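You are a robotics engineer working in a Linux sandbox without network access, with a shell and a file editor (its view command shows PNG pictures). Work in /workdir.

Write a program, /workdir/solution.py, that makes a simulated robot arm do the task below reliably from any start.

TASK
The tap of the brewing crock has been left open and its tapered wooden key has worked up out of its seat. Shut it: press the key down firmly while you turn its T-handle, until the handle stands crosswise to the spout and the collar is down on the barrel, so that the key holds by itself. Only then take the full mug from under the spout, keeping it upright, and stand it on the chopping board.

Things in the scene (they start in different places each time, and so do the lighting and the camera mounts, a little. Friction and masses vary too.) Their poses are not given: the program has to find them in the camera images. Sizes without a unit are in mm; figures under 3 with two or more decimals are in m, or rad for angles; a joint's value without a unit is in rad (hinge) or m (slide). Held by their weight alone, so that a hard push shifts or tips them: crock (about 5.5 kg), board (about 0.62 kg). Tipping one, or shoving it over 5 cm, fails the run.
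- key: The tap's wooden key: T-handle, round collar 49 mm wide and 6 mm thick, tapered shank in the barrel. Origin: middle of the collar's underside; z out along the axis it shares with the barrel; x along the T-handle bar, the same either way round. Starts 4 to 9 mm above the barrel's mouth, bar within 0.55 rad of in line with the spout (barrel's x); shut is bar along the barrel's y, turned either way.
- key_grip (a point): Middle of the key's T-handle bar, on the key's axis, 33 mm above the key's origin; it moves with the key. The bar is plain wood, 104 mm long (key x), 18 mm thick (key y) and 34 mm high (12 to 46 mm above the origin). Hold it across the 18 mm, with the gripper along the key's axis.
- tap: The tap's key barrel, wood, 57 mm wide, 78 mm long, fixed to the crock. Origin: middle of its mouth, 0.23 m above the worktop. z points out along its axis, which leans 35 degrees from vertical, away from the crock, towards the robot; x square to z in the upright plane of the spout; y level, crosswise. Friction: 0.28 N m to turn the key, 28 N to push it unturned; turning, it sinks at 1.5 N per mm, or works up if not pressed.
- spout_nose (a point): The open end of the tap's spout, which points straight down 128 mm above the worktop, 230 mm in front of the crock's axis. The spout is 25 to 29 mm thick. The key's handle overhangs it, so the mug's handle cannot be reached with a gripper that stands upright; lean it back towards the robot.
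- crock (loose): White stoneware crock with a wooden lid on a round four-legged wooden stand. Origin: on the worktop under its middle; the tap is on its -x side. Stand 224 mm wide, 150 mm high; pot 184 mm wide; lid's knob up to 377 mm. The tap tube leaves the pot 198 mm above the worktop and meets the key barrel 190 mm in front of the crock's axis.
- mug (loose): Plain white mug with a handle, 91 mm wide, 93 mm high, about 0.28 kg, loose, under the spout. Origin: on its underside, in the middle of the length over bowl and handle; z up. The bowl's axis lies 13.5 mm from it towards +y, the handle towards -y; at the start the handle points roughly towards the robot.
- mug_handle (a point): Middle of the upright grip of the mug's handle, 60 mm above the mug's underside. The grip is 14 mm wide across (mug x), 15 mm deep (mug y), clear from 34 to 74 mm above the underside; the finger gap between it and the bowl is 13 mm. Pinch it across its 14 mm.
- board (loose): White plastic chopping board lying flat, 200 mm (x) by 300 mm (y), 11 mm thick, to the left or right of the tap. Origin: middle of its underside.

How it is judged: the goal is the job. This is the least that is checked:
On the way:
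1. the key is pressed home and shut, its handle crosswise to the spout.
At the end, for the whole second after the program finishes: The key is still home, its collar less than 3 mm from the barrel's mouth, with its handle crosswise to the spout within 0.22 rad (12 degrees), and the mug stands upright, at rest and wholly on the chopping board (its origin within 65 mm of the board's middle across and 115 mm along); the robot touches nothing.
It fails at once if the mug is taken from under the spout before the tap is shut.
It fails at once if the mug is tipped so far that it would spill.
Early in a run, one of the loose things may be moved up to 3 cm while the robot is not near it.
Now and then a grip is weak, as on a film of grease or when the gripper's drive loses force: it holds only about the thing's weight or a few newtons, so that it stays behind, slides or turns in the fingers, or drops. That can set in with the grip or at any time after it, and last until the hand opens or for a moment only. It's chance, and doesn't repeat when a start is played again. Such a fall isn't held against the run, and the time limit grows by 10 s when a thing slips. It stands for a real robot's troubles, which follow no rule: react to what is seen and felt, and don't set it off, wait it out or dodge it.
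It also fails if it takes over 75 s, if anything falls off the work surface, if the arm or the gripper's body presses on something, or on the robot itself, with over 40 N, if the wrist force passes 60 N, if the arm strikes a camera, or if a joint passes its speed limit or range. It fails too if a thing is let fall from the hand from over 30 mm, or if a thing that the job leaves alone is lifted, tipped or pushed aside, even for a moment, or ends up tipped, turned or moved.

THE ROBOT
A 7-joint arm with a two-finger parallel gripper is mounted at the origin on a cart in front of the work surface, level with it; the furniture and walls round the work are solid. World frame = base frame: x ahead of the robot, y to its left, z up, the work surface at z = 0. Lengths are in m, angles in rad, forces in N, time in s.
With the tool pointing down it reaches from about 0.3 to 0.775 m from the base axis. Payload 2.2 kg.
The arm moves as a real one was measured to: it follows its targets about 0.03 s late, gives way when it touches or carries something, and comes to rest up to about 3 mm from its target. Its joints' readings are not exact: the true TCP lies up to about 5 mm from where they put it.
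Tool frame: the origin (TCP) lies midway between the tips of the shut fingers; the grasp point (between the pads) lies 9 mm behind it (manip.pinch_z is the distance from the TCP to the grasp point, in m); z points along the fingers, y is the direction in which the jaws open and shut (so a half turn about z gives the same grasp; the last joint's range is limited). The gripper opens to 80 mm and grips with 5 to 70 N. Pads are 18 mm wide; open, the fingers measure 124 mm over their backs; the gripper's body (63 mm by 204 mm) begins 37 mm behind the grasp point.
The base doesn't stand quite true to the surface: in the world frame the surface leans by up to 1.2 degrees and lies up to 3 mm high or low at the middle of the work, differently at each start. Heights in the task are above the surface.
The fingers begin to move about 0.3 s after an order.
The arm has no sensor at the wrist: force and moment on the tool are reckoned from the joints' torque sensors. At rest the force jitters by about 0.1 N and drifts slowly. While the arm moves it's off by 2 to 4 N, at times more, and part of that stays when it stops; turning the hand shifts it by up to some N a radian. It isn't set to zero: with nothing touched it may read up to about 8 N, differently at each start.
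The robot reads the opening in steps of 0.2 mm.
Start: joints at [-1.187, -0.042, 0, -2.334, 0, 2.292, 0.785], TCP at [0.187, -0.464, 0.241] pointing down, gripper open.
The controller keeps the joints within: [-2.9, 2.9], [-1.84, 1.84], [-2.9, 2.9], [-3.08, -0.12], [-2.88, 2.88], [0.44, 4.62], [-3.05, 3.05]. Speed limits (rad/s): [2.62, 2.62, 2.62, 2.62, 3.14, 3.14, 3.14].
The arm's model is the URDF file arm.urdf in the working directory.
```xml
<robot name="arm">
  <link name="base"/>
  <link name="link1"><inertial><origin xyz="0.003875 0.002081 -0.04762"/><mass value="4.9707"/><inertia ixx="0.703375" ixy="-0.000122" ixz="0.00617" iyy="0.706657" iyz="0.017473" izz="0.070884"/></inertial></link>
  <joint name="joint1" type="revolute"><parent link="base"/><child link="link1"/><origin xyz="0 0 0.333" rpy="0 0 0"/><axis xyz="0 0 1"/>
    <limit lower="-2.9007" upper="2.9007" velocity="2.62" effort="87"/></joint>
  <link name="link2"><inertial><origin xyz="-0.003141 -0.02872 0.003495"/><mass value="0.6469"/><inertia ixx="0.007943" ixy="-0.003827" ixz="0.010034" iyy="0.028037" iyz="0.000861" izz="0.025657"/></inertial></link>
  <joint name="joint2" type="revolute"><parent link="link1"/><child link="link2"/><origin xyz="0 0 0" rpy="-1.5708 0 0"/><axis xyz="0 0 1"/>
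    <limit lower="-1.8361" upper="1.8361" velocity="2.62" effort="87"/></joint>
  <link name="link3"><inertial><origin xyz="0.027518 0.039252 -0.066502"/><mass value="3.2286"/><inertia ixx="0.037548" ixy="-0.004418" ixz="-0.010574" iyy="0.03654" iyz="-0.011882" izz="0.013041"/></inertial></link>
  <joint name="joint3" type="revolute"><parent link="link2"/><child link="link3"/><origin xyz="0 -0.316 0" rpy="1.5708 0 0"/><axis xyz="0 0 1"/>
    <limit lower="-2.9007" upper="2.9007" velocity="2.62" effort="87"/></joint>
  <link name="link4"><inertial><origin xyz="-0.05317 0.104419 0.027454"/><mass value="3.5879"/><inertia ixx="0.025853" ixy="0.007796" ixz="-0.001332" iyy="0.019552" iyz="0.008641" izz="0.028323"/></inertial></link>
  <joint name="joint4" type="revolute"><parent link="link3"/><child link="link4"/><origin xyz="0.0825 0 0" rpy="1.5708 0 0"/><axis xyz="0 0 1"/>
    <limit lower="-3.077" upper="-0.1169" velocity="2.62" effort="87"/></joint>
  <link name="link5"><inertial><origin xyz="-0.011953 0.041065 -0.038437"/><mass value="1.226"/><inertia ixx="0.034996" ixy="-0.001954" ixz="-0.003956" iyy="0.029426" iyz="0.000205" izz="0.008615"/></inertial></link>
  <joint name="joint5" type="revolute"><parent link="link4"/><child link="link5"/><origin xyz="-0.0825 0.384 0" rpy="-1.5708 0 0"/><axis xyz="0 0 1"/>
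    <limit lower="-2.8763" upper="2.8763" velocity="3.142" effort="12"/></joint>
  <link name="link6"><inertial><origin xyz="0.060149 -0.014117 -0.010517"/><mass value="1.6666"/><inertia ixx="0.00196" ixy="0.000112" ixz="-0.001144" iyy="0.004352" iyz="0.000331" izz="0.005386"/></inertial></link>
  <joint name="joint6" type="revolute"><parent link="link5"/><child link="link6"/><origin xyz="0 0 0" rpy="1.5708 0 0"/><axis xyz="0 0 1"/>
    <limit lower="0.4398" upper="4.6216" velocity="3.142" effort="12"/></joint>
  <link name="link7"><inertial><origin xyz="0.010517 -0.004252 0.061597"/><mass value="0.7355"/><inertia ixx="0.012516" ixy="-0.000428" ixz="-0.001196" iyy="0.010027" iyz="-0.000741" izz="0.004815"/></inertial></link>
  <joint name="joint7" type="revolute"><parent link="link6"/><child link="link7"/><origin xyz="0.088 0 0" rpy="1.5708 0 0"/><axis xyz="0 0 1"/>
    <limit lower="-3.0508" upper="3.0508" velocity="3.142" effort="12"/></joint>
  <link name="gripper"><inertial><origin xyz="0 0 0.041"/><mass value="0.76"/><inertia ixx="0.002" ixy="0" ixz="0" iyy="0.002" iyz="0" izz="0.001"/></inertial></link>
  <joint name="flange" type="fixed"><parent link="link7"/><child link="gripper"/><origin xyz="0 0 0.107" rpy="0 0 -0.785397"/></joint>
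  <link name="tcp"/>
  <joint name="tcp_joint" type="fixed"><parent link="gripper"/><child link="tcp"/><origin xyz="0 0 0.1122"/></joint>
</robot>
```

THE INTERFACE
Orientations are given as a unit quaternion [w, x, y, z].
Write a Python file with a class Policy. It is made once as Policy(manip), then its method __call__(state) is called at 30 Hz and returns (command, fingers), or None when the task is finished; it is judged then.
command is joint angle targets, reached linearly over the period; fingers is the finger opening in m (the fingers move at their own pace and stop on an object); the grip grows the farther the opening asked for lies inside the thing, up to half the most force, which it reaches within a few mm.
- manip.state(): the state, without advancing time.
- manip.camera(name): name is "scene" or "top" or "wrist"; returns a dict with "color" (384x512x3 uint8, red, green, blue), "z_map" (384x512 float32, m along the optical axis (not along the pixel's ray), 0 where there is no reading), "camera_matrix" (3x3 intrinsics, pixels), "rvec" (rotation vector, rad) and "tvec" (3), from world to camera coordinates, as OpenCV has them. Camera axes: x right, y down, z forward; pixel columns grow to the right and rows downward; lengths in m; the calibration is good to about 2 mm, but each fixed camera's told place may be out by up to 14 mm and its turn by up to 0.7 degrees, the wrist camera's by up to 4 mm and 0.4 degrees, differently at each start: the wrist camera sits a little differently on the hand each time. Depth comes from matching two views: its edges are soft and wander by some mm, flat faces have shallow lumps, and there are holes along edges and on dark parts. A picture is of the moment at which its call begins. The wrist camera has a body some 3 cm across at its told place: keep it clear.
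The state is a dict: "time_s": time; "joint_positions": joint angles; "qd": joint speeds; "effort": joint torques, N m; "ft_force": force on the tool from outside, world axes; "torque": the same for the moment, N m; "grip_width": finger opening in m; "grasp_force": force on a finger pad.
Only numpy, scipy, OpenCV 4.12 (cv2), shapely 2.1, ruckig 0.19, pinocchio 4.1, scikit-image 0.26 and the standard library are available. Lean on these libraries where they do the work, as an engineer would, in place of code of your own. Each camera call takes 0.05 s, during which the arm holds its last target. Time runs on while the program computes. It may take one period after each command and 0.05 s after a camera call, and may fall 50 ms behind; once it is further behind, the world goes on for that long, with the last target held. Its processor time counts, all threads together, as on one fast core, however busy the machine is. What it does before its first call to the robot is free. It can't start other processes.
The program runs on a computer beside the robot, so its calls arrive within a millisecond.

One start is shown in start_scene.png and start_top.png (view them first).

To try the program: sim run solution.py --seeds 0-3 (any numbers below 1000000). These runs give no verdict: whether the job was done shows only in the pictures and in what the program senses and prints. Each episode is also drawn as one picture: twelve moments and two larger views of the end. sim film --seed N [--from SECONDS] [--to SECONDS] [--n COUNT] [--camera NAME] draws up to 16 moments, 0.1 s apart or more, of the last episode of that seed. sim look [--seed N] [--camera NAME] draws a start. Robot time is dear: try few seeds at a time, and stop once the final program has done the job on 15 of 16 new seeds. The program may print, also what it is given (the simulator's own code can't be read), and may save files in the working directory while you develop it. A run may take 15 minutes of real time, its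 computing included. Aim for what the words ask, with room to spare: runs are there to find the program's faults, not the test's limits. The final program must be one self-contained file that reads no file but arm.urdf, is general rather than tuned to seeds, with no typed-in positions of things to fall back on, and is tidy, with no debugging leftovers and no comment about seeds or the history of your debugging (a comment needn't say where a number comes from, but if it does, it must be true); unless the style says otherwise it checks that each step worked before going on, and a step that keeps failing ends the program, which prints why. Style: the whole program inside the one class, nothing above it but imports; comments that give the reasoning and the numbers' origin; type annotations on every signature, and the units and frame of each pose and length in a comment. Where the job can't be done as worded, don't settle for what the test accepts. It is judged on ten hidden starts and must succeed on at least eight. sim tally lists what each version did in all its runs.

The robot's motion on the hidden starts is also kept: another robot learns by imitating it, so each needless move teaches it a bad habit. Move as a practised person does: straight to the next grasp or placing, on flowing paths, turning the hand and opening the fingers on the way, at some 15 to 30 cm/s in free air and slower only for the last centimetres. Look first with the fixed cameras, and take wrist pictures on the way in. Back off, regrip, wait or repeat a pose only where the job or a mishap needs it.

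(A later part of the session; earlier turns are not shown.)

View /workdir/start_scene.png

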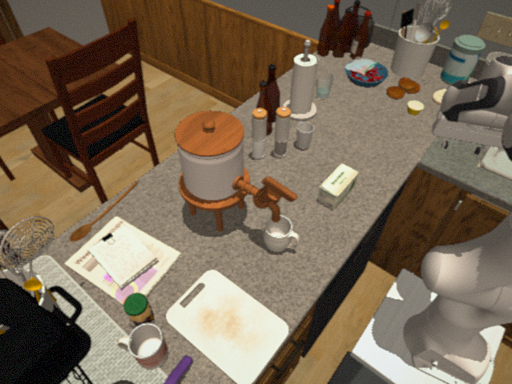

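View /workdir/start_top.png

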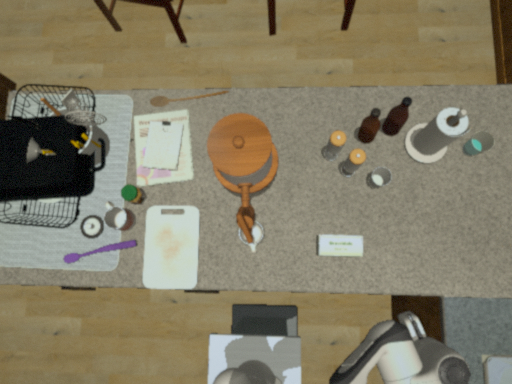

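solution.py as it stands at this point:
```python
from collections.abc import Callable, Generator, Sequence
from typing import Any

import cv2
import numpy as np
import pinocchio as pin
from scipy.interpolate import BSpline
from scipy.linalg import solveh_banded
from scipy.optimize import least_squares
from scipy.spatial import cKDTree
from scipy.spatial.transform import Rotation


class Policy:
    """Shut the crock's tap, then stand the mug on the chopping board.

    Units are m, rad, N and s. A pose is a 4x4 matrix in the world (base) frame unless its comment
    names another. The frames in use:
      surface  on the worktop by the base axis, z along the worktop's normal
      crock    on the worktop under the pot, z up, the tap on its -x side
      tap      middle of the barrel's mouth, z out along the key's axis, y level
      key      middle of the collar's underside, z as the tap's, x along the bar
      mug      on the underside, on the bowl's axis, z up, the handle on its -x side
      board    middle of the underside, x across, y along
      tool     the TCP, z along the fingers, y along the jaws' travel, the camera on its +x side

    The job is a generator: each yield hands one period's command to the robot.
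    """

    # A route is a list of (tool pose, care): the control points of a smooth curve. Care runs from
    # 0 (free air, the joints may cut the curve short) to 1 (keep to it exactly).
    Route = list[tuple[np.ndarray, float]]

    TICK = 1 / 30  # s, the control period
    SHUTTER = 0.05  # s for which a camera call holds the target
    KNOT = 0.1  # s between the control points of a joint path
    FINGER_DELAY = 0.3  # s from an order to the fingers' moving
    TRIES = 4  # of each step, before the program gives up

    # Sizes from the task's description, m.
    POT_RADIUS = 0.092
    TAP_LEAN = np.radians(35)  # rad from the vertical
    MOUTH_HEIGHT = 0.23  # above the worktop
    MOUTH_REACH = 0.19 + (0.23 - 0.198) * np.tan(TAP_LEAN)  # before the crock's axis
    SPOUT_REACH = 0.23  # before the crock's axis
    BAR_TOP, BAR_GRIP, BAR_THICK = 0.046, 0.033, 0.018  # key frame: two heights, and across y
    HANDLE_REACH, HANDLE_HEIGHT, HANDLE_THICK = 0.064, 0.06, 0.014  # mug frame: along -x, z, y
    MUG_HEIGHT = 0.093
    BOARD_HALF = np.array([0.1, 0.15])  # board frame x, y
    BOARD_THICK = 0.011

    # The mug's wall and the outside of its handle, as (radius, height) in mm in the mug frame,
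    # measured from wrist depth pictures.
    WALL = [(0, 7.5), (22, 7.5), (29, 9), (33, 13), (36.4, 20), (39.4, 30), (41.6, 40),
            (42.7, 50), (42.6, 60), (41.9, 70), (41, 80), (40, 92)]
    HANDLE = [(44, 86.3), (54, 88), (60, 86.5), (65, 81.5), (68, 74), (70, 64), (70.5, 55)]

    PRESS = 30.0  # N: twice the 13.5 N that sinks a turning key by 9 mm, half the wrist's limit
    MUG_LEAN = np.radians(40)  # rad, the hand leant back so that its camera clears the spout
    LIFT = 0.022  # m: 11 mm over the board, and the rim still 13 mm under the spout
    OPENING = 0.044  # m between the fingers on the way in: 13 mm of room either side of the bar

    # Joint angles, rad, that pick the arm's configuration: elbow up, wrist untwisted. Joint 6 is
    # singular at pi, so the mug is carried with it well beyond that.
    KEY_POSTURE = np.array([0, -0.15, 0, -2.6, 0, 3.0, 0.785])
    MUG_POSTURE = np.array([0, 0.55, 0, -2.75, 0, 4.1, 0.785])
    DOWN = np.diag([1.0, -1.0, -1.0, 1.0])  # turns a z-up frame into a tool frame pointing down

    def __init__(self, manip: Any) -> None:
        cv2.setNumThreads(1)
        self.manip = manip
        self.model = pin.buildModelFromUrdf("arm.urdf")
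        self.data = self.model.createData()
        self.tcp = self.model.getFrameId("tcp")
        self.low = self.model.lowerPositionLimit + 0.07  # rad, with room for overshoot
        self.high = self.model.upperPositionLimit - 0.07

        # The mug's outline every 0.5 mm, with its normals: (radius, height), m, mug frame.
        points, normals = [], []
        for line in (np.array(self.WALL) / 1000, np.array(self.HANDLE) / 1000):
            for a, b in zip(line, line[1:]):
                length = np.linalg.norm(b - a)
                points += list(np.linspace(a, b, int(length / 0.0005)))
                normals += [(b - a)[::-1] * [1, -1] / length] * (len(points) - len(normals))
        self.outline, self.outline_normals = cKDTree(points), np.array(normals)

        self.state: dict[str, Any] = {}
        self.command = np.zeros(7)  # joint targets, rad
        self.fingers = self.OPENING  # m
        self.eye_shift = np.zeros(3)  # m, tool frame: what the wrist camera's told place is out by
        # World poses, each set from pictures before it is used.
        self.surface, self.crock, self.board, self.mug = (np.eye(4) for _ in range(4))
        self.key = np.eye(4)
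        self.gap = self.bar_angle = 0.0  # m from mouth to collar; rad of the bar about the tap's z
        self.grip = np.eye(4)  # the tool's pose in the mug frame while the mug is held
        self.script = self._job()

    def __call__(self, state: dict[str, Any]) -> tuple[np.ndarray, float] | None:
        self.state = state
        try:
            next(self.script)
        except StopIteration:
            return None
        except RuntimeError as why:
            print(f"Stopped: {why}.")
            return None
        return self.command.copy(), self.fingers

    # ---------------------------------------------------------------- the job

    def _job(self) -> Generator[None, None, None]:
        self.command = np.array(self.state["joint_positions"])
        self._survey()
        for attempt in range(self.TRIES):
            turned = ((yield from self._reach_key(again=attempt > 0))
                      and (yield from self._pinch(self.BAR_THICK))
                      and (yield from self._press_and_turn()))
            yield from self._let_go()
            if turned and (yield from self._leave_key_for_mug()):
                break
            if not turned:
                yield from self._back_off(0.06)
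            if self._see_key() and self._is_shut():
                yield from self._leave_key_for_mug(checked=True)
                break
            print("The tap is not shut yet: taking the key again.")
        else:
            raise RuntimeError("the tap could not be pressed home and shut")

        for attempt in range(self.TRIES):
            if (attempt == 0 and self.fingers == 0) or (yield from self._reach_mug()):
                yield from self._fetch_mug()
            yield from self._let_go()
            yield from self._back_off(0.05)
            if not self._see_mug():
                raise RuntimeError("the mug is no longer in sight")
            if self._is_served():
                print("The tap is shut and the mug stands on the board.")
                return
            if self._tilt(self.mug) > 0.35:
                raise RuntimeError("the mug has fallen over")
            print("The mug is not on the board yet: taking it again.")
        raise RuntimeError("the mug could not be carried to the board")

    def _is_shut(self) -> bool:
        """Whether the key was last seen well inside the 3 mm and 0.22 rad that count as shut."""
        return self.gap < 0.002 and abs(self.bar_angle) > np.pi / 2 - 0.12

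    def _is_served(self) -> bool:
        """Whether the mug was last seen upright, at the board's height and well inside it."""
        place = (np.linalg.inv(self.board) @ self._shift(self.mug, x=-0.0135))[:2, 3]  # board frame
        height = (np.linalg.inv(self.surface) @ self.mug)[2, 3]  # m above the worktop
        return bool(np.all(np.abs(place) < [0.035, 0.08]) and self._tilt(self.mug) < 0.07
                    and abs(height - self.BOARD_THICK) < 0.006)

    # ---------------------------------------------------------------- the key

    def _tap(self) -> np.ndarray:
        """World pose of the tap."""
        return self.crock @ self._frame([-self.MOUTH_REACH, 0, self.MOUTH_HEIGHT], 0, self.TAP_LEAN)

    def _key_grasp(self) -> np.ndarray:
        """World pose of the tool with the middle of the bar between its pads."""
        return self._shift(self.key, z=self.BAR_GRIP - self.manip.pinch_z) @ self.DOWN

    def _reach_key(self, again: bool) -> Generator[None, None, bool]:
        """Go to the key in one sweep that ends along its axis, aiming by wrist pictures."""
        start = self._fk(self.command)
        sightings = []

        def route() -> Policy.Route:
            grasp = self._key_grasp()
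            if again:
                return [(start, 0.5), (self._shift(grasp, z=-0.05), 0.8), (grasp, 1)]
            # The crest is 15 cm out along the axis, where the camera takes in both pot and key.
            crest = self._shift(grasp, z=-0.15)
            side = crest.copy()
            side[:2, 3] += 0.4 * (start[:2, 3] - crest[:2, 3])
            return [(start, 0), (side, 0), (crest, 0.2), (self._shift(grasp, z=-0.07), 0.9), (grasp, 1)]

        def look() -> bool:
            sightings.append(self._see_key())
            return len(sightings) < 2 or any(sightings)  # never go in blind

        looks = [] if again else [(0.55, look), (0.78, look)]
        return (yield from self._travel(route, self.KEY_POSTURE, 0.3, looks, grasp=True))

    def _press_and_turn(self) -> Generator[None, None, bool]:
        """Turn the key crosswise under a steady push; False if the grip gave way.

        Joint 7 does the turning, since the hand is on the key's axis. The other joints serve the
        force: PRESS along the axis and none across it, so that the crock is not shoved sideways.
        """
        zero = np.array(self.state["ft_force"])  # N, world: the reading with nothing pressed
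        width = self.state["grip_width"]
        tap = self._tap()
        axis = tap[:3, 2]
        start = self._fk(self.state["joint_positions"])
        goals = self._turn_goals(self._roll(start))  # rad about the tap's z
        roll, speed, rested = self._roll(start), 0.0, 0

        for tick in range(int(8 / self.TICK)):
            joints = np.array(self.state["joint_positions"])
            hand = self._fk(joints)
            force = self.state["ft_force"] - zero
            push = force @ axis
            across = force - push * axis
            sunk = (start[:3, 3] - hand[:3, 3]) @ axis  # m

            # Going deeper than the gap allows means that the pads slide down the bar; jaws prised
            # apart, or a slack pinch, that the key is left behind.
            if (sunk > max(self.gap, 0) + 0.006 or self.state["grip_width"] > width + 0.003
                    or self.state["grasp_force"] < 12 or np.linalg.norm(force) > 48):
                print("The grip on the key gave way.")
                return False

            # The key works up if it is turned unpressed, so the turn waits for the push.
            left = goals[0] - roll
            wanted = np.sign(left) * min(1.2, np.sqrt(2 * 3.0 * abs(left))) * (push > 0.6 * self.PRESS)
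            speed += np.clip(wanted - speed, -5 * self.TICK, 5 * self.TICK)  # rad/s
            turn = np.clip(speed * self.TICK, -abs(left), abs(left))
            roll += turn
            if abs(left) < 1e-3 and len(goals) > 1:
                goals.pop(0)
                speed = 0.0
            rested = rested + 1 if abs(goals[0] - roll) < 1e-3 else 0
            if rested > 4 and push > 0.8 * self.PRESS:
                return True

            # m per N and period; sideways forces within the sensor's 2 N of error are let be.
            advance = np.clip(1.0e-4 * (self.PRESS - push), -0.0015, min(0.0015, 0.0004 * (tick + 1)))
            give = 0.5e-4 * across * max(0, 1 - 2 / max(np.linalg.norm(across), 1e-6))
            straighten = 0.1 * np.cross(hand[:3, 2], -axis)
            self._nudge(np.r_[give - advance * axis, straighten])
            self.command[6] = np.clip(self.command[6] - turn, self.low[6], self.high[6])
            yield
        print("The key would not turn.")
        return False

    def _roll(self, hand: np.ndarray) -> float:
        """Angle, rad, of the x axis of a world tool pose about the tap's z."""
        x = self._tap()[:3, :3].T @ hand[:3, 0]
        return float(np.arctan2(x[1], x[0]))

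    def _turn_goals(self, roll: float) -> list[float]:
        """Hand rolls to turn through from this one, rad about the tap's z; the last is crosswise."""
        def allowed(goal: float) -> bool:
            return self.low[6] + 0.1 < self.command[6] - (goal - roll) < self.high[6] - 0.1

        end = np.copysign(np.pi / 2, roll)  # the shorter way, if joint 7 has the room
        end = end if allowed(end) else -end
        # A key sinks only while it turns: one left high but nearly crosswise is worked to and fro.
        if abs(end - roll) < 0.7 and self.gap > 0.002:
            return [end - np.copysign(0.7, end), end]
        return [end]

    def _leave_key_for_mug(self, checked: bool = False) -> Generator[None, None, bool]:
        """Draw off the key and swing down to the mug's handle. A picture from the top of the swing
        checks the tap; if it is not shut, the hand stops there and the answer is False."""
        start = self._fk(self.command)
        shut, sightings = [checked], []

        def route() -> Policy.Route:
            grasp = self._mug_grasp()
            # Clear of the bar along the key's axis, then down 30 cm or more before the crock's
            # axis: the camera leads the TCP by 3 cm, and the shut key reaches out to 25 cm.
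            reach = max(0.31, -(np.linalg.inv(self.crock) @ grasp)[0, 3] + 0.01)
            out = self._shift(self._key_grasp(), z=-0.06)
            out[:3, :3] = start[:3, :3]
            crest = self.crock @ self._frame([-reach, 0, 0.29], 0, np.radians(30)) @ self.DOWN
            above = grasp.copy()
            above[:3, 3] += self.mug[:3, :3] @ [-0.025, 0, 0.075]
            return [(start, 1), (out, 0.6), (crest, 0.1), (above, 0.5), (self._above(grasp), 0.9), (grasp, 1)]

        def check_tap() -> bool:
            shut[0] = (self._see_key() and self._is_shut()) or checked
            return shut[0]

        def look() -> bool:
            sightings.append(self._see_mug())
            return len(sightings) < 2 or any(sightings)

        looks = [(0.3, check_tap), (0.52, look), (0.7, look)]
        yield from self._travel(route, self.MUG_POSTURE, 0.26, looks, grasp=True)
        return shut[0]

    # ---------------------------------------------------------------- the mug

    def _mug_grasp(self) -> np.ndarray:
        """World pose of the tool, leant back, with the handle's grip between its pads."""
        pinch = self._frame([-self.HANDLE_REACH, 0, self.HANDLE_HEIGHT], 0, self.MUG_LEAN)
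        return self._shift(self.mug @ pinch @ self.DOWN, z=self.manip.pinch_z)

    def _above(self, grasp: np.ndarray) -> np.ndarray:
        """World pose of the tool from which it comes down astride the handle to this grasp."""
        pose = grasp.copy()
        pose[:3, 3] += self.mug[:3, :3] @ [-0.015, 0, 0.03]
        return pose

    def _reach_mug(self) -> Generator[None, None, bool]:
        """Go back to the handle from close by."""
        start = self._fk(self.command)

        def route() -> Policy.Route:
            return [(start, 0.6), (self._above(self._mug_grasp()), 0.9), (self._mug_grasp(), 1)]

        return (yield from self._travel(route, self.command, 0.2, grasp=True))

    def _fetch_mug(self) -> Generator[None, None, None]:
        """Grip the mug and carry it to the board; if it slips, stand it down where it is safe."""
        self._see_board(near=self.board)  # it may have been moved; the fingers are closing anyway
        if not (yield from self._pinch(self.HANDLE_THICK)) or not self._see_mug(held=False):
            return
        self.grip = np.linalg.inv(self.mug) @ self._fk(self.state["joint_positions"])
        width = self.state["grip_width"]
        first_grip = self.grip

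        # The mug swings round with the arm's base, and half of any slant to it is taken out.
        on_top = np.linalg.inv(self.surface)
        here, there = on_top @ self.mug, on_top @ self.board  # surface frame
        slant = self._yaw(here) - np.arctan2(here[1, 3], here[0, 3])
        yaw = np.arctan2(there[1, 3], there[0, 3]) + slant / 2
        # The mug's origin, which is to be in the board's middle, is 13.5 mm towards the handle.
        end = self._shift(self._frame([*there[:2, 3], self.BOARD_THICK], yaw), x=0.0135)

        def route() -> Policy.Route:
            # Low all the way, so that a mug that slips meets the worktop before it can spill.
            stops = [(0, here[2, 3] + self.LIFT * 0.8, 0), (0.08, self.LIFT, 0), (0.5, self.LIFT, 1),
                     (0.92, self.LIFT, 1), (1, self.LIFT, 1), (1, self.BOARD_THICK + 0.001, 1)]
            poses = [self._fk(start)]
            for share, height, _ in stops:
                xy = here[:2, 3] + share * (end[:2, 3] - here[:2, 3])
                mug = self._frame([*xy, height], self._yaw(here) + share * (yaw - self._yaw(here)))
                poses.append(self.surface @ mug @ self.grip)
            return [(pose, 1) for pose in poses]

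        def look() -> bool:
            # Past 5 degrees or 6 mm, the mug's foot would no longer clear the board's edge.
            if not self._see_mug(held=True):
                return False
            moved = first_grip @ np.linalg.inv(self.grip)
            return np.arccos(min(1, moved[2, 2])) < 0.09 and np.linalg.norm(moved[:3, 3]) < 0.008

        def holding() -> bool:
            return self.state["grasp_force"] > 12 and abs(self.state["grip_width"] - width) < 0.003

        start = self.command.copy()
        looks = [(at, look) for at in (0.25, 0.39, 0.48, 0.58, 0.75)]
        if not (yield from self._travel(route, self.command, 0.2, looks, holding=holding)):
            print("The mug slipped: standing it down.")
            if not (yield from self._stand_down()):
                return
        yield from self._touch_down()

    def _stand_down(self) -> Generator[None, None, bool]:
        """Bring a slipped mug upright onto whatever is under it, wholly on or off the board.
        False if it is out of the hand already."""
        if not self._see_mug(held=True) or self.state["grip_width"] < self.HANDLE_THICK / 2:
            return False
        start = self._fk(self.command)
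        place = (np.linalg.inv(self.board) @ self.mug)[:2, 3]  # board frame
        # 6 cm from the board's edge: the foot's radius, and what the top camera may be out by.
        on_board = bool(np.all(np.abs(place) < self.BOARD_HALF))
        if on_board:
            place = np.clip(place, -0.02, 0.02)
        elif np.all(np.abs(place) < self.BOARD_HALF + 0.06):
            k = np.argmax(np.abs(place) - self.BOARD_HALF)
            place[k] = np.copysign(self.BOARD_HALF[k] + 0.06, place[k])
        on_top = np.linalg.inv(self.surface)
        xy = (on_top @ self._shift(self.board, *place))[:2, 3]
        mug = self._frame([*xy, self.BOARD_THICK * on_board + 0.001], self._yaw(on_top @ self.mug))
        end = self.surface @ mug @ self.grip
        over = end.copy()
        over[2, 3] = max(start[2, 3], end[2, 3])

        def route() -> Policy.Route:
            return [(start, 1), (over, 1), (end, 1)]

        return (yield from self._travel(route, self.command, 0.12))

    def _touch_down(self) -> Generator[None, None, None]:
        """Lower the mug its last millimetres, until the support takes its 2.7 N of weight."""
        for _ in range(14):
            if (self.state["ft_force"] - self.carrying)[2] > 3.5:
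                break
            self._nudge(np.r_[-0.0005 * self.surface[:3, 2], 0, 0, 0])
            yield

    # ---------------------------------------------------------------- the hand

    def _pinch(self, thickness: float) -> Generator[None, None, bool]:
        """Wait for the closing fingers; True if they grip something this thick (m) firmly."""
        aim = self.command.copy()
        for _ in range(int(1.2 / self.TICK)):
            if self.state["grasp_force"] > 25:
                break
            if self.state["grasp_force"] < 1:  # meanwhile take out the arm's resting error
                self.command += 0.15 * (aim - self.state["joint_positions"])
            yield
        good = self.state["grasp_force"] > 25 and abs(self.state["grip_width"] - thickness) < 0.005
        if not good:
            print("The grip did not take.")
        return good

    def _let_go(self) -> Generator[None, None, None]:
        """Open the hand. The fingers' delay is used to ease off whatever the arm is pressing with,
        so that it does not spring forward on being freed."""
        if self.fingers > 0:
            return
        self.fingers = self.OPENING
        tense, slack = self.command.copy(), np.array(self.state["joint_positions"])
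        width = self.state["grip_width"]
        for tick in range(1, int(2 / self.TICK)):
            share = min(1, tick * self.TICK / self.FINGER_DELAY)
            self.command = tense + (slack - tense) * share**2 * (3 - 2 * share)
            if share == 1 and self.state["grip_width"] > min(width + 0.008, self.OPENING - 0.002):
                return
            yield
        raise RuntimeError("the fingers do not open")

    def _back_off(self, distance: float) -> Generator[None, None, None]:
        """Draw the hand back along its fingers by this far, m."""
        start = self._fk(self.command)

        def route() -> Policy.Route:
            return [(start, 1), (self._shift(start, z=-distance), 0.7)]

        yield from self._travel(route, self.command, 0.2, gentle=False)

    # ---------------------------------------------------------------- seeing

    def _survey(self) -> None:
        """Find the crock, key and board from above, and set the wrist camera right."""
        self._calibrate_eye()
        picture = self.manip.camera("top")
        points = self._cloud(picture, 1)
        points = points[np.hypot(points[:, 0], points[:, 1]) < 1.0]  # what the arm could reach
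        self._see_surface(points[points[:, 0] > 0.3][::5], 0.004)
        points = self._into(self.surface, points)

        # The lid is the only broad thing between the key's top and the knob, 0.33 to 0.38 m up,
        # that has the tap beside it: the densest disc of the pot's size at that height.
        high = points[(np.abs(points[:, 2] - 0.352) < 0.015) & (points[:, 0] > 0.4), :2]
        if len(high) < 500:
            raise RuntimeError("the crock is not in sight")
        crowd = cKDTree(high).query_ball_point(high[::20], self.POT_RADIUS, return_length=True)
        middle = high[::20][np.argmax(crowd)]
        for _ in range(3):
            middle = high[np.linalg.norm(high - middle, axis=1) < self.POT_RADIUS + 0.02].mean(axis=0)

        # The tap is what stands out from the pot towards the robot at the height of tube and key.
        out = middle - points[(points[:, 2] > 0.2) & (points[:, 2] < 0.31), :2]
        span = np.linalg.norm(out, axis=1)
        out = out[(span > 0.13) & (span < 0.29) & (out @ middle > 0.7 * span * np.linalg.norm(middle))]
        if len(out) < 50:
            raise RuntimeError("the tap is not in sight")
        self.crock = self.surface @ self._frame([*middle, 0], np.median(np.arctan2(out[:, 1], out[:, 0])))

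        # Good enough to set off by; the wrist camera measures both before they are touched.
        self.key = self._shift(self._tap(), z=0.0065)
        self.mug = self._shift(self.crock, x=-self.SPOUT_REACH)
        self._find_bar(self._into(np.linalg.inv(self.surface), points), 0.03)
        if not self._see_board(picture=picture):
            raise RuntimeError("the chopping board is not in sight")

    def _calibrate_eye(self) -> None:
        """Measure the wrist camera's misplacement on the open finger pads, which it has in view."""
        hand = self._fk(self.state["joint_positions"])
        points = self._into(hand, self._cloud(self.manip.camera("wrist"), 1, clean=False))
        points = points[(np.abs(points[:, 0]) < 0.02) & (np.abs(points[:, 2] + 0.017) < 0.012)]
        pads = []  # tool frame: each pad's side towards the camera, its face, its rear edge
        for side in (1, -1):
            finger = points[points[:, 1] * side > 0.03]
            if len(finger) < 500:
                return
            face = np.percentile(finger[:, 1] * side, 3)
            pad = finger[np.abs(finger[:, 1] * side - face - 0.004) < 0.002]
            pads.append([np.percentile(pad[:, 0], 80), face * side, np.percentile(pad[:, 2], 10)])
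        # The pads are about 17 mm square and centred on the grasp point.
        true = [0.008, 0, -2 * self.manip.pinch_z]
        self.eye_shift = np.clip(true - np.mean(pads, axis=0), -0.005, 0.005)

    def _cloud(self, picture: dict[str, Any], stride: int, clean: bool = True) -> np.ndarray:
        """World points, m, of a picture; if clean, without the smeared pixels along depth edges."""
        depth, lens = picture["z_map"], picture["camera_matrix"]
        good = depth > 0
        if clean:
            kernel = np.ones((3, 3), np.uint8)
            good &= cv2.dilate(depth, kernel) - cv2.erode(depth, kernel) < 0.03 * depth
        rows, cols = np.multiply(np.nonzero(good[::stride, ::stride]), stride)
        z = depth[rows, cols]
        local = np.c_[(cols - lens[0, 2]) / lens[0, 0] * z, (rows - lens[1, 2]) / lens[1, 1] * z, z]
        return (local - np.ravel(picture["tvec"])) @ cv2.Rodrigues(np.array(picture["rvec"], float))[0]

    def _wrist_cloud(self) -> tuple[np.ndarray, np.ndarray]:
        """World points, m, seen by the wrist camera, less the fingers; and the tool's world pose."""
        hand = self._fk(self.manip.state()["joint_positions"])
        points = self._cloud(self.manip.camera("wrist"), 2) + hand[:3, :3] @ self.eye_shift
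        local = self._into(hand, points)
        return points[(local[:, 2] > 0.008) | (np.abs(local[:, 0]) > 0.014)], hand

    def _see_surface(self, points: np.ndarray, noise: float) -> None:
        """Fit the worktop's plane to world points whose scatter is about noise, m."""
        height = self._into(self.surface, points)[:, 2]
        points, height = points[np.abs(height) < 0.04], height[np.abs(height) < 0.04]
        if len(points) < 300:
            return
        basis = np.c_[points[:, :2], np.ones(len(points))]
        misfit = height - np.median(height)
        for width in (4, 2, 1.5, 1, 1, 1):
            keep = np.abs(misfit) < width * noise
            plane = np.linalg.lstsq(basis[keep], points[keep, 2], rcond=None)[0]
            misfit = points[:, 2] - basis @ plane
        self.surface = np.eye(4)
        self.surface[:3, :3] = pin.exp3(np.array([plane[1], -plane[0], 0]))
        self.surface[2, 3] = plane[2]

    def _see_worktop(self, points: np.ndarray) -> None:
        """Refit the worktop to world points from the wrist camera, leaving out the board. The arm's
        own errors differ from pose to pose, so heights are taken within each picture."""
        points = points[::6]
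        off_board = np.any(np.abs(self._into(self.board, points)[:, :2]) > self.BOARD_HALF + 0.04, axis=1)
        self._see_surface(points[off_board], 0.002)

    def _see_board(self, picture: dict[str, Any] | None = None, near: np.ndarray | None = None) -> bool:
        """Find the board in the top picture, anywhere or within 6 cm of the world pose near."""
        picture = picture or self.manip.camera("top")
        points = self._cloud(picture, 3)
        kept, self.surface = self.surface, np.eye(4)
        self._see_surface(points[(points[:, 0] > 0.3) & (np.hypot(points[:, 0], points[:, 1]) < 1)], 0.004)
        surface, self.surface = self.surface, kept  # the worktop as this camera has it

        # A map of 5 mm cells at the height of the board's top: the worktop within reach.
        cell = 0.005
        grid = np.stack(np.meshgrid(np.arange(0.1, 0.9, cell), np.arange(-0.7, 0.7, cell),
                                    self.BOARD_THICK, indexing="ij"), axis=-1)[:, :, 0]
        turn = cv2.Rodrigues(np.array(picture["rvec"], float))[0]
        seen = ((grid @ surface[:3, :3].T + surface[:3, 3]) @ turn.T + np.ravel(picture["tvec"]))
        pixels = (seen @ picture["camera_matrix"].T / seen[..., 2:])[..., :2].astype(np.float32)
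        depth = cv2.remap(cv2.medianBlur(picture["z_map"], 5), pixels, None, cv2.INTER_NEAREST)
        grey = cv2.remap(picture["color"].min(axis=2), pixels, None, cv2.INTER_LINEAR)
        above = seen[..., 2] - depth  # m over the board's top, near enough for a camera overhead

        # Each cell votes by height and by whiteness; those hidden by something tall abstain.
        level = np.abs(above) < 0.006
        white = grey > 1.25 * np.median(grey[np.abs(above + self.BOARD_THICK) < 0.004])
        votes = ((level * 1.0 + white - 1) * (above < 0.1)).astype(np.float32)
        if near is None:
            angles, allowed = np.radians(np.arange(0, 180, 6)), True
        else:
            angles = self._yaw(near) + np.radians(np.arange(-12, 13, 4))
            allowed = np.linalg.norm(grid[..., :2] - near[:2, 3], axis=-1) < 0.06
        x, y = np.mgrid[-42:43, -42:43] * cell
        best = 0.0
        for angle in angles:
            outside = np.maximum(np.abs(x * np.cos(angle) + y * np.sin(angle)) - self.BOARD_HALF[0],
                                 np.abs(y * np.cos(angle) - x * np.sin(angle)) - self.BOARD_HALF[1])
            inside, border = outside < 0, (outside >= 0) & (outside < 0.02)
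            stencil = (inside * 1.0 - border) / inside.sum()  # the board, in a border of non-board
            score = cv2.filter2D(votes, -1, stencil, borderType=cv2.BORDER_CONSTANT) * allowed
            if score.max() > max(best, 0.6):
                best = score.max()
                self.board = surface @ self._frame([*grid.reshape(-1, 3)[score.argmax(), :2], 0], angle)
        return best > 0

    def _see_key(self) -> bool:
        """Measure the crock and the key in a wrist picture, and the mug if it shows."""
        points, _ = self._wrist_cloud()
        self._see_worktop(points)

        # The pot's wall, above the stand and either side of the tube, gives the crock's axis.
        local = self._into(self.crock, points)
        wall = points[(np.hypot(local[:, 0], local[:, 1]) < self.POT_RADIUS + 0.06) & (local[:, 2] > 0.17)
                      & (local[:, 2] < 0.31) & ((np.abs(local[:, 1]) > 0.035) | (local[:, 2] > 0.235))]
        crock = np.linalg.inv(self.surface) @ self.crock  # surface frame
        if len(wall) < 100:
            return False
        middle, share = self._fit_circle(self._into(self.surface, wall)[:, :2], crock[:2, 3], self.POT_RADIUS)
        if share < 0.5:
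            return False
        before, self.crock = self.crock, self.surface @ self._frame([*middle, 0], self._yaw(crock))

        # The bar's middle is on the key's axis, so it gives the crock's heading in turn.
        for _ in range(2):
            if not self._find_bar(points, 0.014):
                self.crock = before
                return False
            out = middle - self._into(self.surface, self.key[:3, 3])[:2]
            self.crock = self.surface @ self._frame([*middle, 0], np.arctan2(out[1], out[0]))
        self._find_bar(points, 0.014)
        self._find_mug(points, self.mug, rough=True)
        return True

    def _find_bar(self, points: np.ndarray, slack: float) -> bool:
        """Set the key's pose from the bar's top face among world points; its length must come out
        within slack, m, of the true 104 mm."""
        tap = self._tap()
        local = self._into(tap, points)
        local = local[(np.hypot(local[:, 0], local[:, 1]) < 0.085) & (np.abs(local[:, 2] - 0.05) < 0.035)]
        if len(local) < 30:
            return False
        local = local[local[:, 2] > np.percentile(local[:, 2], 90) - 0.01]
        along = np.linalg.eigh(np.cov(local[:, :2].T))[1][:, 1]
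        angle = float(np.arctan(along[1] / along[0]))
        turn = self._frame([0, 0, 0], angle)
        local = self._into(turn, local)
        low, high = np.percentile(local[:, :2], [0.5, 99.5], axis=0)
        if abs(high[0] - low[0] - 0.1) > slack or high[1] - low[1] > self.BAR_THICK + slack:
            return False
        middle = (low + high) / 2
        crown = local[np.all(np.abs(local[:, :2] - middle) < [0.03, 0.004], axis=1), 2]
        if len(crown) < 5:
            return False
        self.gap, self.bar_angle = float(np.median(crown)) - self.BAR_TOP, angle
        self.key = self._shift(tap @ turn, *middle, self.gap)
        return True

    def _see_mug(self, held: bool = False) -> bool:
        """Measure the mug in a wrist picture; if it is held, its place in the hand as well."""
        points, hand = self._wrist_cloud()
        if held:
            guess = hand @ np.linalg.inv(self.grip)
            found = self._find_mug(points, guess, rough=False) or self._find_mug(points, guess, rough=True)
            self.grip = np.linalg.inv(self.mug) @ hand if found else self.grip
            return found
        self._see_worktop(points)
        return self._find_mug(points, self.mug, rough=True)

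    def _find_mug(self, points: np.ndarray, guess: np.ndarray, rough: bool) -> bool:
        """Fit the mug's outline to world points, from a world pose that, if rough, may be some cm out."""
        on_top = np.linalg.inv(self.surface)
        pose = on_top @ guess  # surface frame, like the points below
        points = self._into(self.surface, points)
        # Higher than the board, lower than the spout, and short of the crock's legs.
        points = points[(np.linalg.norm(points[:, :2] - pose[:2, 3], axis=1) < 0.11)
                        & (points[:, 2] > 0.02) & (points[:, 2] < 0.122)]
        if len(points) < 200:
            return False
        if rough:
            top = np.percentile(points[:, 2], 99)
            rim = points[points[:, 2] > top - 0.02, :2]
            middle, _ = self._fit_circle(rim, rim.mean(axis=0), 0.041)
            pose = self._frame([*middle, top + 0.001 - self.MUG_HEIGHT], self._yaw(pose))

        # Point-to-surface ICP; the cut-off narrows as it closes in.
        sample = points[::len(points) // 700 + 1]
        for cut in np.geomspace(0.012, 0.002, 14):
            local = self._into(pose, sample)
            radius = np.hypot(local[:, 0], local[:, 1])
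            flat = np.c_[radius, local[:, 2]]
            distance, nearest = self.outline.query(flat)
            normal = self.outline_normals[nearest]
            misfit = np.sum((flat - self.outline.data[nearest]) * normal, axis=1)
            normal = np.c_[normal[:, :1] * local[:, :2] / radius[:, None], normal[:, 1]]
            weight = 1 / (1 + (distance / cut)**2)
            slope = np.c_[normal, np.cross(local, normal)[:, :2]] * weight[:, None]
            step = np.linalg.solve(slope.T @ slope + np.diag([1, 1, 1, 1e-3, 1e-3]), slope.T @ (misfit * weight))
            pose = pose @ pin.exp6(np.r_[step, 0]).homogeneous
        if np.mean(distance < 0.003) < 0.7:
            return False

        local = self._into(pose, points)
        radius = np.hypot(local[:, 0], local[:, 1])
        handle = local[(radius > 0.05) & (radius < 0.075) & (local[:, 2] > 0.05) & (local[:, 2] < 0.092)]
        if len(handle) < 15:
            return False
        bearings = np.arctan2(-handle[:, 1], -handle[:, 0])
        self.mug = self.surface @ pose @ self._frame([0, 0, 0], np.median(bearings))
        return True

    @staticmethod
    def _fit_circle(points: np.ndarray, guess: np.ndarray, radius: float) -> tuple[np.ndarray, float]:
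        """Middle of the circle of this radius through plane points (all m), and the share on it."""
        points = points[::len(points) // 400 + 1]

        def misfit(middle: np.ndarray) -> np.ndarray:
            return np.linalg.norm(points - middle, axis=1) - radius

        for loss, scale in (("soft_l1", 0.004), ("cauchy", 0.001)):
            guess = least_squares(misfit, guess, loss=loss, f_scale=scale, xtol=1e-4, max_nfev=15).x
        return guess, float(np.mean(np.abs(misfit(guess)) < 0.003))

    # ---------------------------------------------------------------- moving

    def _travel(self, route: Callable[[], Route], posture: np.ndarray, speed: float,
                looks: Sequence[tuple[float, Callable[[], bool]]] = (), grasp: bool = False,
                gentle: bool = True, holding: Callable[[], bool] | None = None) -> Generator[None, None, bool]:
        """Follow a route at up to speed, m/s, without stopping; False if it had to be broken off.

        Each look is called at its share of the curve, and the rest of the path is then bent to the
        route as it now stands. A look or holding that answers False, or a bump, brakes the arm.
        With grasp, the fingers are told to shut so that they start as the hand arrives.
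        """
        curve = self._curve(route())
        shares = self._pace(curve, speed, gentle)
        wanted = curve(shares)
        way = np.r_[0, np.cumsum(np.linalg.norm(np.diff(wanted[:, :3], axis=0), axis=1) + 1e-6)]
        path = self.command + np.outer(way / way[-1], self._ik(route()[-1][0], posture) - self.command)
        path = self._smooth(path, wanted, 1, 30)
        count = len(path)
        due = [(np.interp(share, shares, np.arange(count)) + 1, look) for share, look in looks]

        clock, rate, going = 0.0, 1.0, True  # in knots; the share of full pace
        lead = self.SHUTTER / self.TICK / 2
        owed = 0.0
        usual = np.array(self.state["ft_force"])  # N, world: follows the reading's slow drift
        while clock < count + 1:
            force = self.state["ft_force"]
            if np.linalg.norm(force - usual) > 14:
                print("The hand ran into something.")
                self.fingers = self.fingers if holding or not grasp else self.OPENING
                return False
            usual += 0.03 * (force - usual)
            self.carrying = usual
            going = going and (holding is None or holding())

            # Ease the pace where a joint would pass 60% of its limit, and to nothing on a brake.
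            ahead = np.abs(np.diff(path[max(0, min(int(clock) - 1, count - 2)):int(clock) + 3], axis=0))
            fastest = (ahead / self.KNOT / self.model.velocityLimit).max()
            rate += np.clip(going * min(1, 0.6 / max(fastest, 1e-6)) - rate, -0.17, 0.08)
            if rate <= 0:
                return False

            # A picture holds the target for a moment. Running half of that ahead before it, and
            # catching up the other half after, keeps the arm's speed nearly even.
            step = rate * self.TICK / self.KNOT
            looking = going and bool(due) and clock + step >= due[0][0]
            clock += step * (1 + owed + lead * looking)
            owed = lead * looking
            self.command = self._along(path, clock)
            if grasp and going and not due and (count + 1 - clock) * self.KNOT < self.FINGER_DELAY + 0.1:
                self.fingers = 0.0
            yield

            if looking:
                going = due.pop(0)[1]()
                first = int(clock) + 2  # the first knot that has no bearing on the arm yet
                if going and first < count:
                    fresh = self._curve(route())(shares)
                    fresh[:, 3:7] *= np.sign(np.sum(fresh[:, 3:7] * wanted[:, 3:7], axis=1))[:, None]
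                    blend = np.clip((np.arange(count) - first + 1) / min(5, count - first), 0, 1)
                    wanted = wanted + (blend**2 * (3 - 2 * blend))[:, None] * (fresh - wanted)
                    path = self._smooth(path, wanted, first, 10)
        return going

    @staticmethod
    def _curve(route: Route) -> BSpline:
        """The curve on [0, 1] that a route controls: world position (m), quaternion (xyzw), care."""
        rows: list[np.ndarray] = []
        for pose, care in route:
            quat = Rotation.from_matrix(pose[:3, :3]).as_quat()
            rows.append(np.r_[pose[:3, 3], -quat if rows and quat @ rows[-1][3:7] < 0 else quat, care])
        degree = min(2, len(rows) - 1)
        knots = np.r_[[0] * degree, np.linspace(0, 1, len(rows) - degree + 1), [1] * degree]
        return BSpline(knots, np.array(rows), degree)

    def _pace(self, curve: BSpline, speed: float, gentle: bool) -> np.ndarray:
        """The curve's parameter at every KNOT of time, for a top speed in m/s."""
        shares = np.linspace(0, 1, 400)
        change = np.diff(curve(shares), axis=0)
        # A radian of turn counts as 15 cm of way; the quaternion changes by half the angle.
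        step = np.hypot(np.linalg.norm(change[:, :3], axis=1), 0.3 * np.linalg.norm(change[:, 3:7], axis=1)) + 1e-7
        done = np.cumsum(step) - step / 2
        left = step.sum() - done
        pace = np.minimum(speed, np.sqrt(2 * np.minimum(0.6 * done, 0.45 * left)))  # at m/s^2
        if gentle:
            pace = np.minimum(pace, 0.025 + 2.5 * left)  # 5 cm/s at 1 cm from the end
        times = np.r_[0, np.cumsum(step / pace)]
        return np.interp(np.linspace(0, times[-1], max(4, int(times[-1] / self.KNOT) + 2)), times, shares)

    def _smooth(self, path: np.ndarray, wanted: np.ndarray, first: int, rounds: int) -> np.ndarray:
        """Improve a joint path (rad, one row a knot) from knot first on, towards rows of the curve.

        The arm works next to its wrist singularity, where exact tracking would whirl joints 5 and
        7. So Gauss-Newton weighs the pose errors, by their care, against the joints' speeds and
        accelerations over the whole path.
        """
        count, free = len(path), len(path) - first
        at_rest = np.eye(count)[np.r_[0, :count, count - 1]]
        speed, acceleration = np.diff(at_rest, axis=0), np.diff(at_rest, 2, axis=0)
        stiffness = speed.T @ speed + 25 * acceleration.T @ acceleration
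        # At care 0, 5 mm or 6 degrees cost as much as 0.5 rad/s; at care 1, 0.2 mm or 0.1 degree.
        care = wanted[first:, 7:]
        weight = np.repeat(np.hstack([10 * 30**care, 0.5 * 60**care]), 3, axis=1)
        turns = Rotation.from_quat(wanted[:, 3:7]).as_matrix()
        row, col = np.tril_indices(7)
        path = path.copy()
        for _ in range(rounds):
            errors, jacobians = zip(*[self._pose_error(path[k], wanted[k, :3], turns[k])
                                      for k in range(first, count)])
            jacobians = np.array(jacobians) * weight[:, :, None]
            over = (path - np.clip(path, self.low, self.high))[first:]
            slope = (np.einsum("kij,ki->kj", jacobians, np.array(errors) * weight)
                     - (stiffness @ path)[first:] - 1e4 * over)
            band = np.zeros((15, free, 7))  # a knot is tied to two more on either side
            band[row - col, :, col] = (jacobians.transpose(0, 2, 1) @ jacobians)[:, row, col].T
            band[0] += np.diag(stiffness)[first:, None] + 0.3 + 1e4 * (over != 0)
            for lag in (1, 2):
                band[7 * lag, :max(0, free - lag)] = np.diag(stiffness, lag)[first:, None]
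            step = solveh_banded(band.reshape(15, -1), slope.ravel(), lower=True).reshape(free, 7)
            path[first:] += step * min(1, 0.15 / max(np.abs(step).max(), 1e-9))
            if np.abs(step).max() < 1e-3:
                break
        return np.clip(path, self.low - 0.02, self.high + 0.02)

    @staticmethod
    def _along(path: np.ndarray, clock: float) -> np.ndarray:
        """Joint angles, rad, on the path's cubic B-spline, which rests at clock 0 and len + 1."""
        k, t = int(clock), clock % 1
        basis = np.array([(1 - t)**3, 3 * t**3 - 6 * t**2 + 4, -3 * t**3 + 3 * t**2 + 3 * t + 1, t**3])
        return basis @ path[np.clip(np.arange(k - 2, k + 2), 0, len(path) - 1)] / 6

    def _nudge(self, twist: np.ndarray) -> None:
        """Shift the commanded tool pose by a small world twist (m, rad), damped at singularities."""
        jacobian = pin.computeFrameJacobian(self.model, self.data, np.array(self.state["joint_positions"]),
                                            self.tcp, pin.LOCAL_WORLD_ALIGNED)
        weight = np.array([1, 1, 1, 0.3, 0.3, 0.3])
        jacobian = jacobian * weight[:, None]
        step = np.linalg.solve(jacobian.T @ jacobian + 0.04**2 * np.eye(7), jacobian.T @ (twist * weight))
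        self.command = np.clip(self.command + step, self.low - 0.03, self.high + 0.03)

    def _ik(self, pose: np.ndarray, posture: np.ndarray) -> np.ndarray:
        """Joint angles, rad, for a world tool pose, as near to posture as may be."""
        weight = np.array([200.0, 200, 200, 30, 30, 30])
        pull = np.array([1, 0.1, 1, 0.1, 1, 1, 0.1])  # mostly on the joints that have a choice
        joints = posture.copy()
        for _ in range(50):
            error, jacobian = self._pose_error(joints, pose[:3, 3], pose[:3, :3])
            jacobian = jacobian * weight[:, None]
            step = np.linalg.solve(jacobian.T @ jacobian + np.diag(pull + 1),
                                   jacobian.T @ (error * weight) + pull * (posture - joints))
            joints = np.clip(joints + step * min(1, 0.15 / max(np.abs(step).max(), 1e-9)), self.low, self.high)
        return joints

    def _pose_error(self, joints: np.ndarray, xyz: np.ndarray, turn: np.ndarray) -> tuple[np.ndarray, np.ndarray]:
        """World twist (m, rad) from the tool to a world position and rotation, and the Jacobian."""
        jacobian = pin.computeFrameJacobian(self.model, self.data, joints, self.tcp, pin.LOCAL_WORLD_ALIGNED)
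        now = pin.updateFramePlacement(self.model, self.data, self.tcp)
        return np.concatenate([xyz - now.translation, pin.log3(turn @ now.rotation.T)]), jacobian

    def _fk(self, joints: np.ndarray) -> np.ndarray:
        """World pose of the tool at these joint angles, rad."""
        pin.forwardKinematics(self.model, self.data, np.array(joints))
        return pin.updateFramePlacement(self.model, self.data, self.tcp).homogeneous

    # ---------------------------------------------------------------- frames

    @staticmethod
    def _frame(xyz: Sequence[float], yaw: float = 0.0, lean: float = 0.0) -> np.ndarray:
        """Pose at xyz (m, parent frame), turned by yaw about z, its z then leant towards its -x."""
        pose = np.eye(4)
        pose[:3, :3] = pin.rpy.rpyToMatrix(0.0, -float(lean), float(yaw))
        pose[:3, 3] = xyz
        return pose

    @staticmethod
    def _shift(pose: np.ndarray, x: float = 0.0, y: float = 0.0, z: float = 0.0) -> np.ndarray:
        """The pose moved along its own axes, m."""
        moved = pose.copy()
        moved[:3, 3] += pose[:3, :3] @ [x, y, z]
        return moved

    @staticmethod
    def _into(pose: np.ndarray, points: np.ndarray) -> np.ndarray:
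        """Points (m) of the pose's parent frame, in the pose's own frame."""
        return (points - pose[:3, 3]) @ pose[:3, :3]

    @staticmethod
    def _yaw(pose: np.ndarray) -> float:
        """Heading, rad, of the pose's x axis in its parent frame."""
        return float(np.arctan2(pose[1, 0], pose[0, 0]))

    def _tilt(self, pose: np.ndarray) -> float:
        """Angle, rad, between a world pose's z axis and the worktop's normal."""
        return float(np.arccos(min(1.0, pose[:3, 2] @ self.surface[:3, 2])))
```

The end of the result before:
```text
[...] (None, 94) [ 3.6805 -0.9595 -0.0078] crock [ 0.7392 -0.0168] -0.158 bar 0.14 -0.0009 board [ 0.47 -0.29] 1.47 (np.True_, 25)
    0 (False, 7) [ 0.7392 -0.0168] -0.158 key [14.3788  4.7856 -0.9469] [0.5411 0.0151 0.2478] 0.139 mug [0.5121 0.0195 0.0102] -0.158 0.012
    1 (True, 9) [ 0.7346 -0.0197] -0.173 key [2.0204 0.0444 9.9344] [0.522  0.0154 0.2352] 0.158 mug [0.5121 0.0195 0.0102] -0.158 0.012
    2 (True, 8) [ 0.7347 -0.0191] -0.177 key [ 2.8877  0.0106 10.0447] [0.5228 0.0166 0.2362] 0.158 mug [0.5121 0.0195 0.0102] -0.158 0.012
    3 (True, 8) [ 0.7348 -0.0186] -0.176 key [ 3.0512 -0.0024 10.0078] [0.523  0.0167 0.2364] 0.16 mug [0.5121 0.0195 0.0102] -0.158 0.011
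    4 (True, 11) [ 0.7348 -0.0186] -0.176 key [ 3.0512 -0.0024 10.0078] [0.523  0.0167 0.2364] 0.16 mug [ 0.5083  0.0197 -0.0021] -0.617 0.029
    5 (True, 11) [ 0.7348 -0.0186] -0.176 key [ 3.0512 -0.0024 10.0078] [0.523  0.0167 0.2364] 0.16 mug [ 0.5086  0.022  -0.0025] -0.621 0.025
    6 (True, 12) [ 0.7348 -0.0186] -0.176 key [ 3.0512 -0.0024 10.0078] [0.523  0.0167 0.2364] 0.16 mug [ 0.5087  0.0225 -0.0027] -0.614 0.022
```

```bash
cd /workdir; python - <<'E'
s=open('solution.py').read()
s=s.replace('''        self._see_worktop(points)
        return self._find_mug(points, self.mug, rough=True)
''','''        self._see_worktop(points)
        return self._find_standing_mug(points)

    def _find_standing_mug(self, points: np.ndarray) -> bool:
        """Find the mug among world points. The fit's tilt is only good to 2 degrees or so, so a mug
        that seems within 4 degrees of upright is taken to stand flat."""
        if not self._find_mug(points, self.mug, rough=True):
            return False
        if self._tilt(self.mug) < 0.07:
            belly = np.linalg.inv(self.surface) @ self._shift(self.mug, z=self.HANDLE_HEIGHT)
            self.mug = self._shift(self.surface @ self._frame(belly[:3, 3], self._yaw(belly)), z=-self.HANDLE_HEIGHT)
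        return True
''')
s=s.replace('''        self._find_mug(points, self.mug, rough=True)
        return True
''','''        if not self._find_standing_mug(points):  # the key hides much of it
            self.mug = self._shift(self.crock, x=-self.SPOUT_REACH)
        return True
''')
open('solution.py','w').write(s)
E
cat > dev.py <<'E'
import pickle,time,numpy as np
exec(open('solution.py').read())
B=Policy
np.set_printoptions(precision=3,suppress=True,linewidth=200)
class Rec:
    def __init__(s,m): s.m=m;s.pinch_z=m.pinch_z;s.pics=[]
    def state(s): return s.m.state()
    def camera(s,n):
        st=s.m.state();c=s.m.camera(n);s.pics.append((n,c,st));return c
class Policy(B):
    def __init__(s,m):
        super().__init__(Rec(m));s.log=[];s.phase='';s.name='data/r_%d.pkl'%(time.time_ns()//1000%10**10);print(s.name)
    def t(s): return '%.2f'%s.state['time_s']
    def __call__(s,st):
        t0=time.process_time();r=super().__call__(st)
        g=s.script;names=[]
        while g is not None and getattr(g,'gi_frame',None): names.append(g.gi_frame.f_code.co_name);g=g.gi_yieldfrom
        ph='/'.join(names[1:])
        if ph!=s.phase: print(s.t(),'>',ph);s.phase=ph
        s.log.append((st,s.command.copy(),s.fingers,ph,time.process_time()-t0,s._tap()))
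        if r is None: pickle.dump(dict(log=s.log,pics=s.manip.pics),open(s.name,'wb'))
        return r
    def _see_key(s):
        r=super()._see_key();print(s.t(),' key',r,(np.linalg.inv(s._tap())@s.key)[:3,3]*1e3,'ang %.3f'%s.bar_angle,'crock',s.crock[:2,3],'%.3f'%s._yaw(s.crock),'mugyaw %.2f'%s._yaw(s.mug));return r
    def _see_mug(s,held=False):
        r=super()._see_mug(held);m=np.linalg.inv(s.surface)@s.mug
        print(s.t(),' mug',r,m[:3,3]*1e3,'yaw %.3f tilt %.3f'%(s._yaw(m),s._tilt(s.mug)),'grip',s.grip[:3,3]*1e3,s.grip[:3,2],'onboard',(np.linalg.inv(s.board)@s.mug)[:2,3]);return r
E
sim run dev.py --seeds 0-1 --film
```

```text
seed 0: ran (33.08 s, 0.07 s of it while the program computed)
  peaks (forces smoothed over 0.04 s; joint_speed as a share of its limit): {'wrist_N': 34.16, 'joint_speed': 0.5}
  printed:
    data/r_4488871129.pkl
    0.00 > _reach_key/_travel
    2.57  key True [ 2.794 -0.089  9.209] ang 0.038 crock [ 0.757 -0.018] -0.202 mugyaw -0.20
    2.78  key True [2.98  0.003 9.277] ang 0.031 crock [ 0.757 -0.018] -0.203 mugyaw -0.20
    3.80 > _pinch
    4.00 > _press_and_turn
    5.87 > _let_go
    6.30 > _leave_key_for_mug/_travel
    7.40  key True [ 1.386 -0.061  2.674] ang 1.541 crock [ 0.762 -0.019] -0.185 mugyaw 0.03
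    7.62  key True [ 1.529 -0.034  2.306] ang 1.536 crock [ 0.762 -0.017] -0.175 mugyaw 0.03
    The tap is not shut yet: taking the key again.
    7.62 > _reach_key/_travel
    9.47 > _pinch
    9.67 > _press_and_turn
    11.67 > _let_go
    12.10 > _leave_key_for_mug/_travel
    13.17  key True [1.296 0.036 2.846] ang 1.562 crock [ 0.762 -0.02 ] -0.185 mugyaw 0.03
    13.38  key True [ 1.742 -0.037  2.149] ang 1.553 crock [ 0.762 -0.018] -0.174 mugyaw 0.03
    The tap is not shut yet: taking the key again.
    13.38 > _reach_key/_travel
    15.23 > _pinch
    15.43 > _press_and_turn
    17.47 > _let_go
    17.90 > _leave_key_for_mug/_travel
    18.97  key True [1.209 0.036 2.806] ang 1.564 crock [ 0.762 -0.02 ] -0.185 mugyaw 0.03
    19.18  key True [ 1.698 -0.037  2.134] ang 1.556 crock [ 0.762 -0.017] -0.174 mugyaw 0.03
    The tap is not shut yet: taking the key again.
    19.18 > _reach_key/_travel
    21.03 > _pinch
    21.23 > _press_and_turn
    23.27 > _let_go
    23.70 > _leave_key_for_mug/_travel
    24.77  key True [1.371 0.038 2.751] ang 1.565 crock [ 0.762 -0.02 ] -0.185 mugyaw 0.02
    24.98  key True [ 2.453 -0.054  1.723] ang 1.551 crock [ 0.761 -0.016] -0.170 mugyaw 0.03
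    25.60  key True [1.686 0.029 2.644] ang 1.562 crock [ 0.762 -0.019] -0.178 mugyaw 0.01
    25.98  mug True [537.579  37.826   1.489] yaw 0.026 tilt 0.000 grip [0. 0. 0.] [0. 0. 1.] onboard [0.349 0.005]
    26.30  mug True [537.6    38.392   0.455] yaw 0.030 tilt 0.000 grip [0. 0. 0.] [0. 0. 1.] onboard [0.35  0.005]
    27.25 > _fetch_mug/_pinch
    27.50  mug True [537.953  38.191   0.473] yaw 0.026 tilt 0.000 grip [0. 0. 0.] [0. 0. 1.] onboard [ 0.368 -0.012]
    27.50 > _fetch_mug/_travel
    28.02  mug True [535.164  15.081  18.822] yaw -0.014 tilt 0.008 grip [-58.838   0.398  53.904] [ 0.646 -0.004 -0.763] onboard [ 0.345 -0.012]
    28.40  mug True [522.966 -65.667  18.674] yaw -0.159 tilt 0.014 grip [-58.817   0.333  53.91 ] [ 0.649 -0.002 -0.761] onboard [ 0.263 -0.012]
    28.72  mug True [ 512.803 -129.851   20.678] yaw -0.269 tilt 0.005 grip [-58.789   0.615  54.059] [ 0.646 -0.004 -0.763] onboard [ 0.198 -0.01 ]
    29.10  mug True [ 502.101 -207.404   20.736] yaw -0.416 tilt 0.004 grip [-58.924   0.031  54.171] [ 0.644 -0.002 -0.765] onboard [ 0.12  -0.011]
    29.65  mug True [ 487.584 -304.362   20.652] yaw -0.582 tilt 0.005 grip [-58.867  -0.013  53.991] [ 0.645  0.003 -0.764] onboard [ 0.022 -0.01 ]
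    30.37 > _let_go
    30.80 > _back_off/_travel
    31.73  mug True [ 485.49  -332.054   11.018] yaw -0.622 tilt 0.000 grip [-58.867  -0.013  53.991] [ 0.645  0.003 -0.764] onboard [-0.006 -0.011]
    The tap is shut and the mug stands on the board.
    31.73 > 
seed 1: ran (14.82 s, 0.07 s of it while the program computed)
  peaks (forces smoothed over 0.04 s; joint_speed as a share of its limit): {'wrist_N': 30.73, 'joint_speed': 0.48}
  printed:
    data/r_4488871677.pkl
    0.00 > _reach_key/_travel
    2.47  key True [ 2.191 -0.019  7.805] ang -0.086 crock [0.747 0.051] 0.214 mugyaw 0.21
    2.68  key True [2.187 0.014 7.852] ang -0.093 crock [0.748 0.052] 0.209 mugyaw 0.21
    3.70 > _pinch
    3.90 > _press_and_turn
    5.70 > _let_go
    6.13 > _leave_key_for_mug/_travel
    7.23  key True [ 0.532 -0.017  1.384] ang -1.564 crock [0.751 0.05 ] 0.214 mugyaw 0.12
    7.75  mug True [519.685  -2.052  -0.247] yaw 0.115 tilt 0.000 grip [0. 0. 0.] [0. 0. 1.] onboard [-0.312 -0.065]
    8.10  mug True [520.19   -0.823  -0.324] yaw 0.112 tilt 0.000 grip [0. 0. 0.] [0. 0. 1.] onboard [-0.311 -0.065]
    9.05 > _fetch_mug/_pinch
    9.30  mug True [520.667  -0.604  -0.764] yaw 0.123 tilt 0.000 grip [0. 0. 0.] [0. 0. 1.] onboard [-0.301 -0.046]
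    9.30 > _fetch_mug/_travel
    9.82  mug True [518.872  20.139  19.982] yaw 0.155 tilt 0.008 grip [-59.143   0.069  53.879] [ 0.647 -0.007 -0.762] onboard [-0.28  -0.044]
    10.10  mug True [510.159  81.133  19.206] yaw 0.260 tilt 0.016 grip [-58.954   0.263  53.938] [ 0.649 -0.008 -0.761] onboard [-0.219 -0.035]
    10.38  mug True [503.334 138.093  20.87 ] yaw 0.359 tilt 0.006 grip [-58.937   0.246  54.025] [ 0.648 -0.006 -0.761] onboard [-0.162 -0.028]
    10.70  mug True [496.166 202.497  20.811] yaw 0.461 tilt 0.003 grip [-58.992   0.364  54.127] [ 0.647 -0.009 -0.762] onboard [-0.097 -0.021]
    11.22  mug True [486.628 285.571  20.682] yaw 0.590 tilt 0.005 grip [-58.989   0.182  54.075] [ 0.648 -0.007 -0.762] onboard [-0.014 -0.012]
    11.87 > _fetch_mug/_touch_down
    12.10 > _let_go
    12.53 > _back_off/_travel
    13.47  mug True [485.715 307.004  10.101] yaw 0.633 tilt 0.000 grip [-58.989   0.182  54.075] [ 0.648 -0.007 -0.762] onboard [ 0.007 -0.011]
    The tap is shut and the mug stands on the board.
    13.47 > 
seed 0 drawn, picture: /workdir/pics/film_14_0.png
seed 1 drawn, picture: /workdir/pics/film_14_1.png
2 run
```

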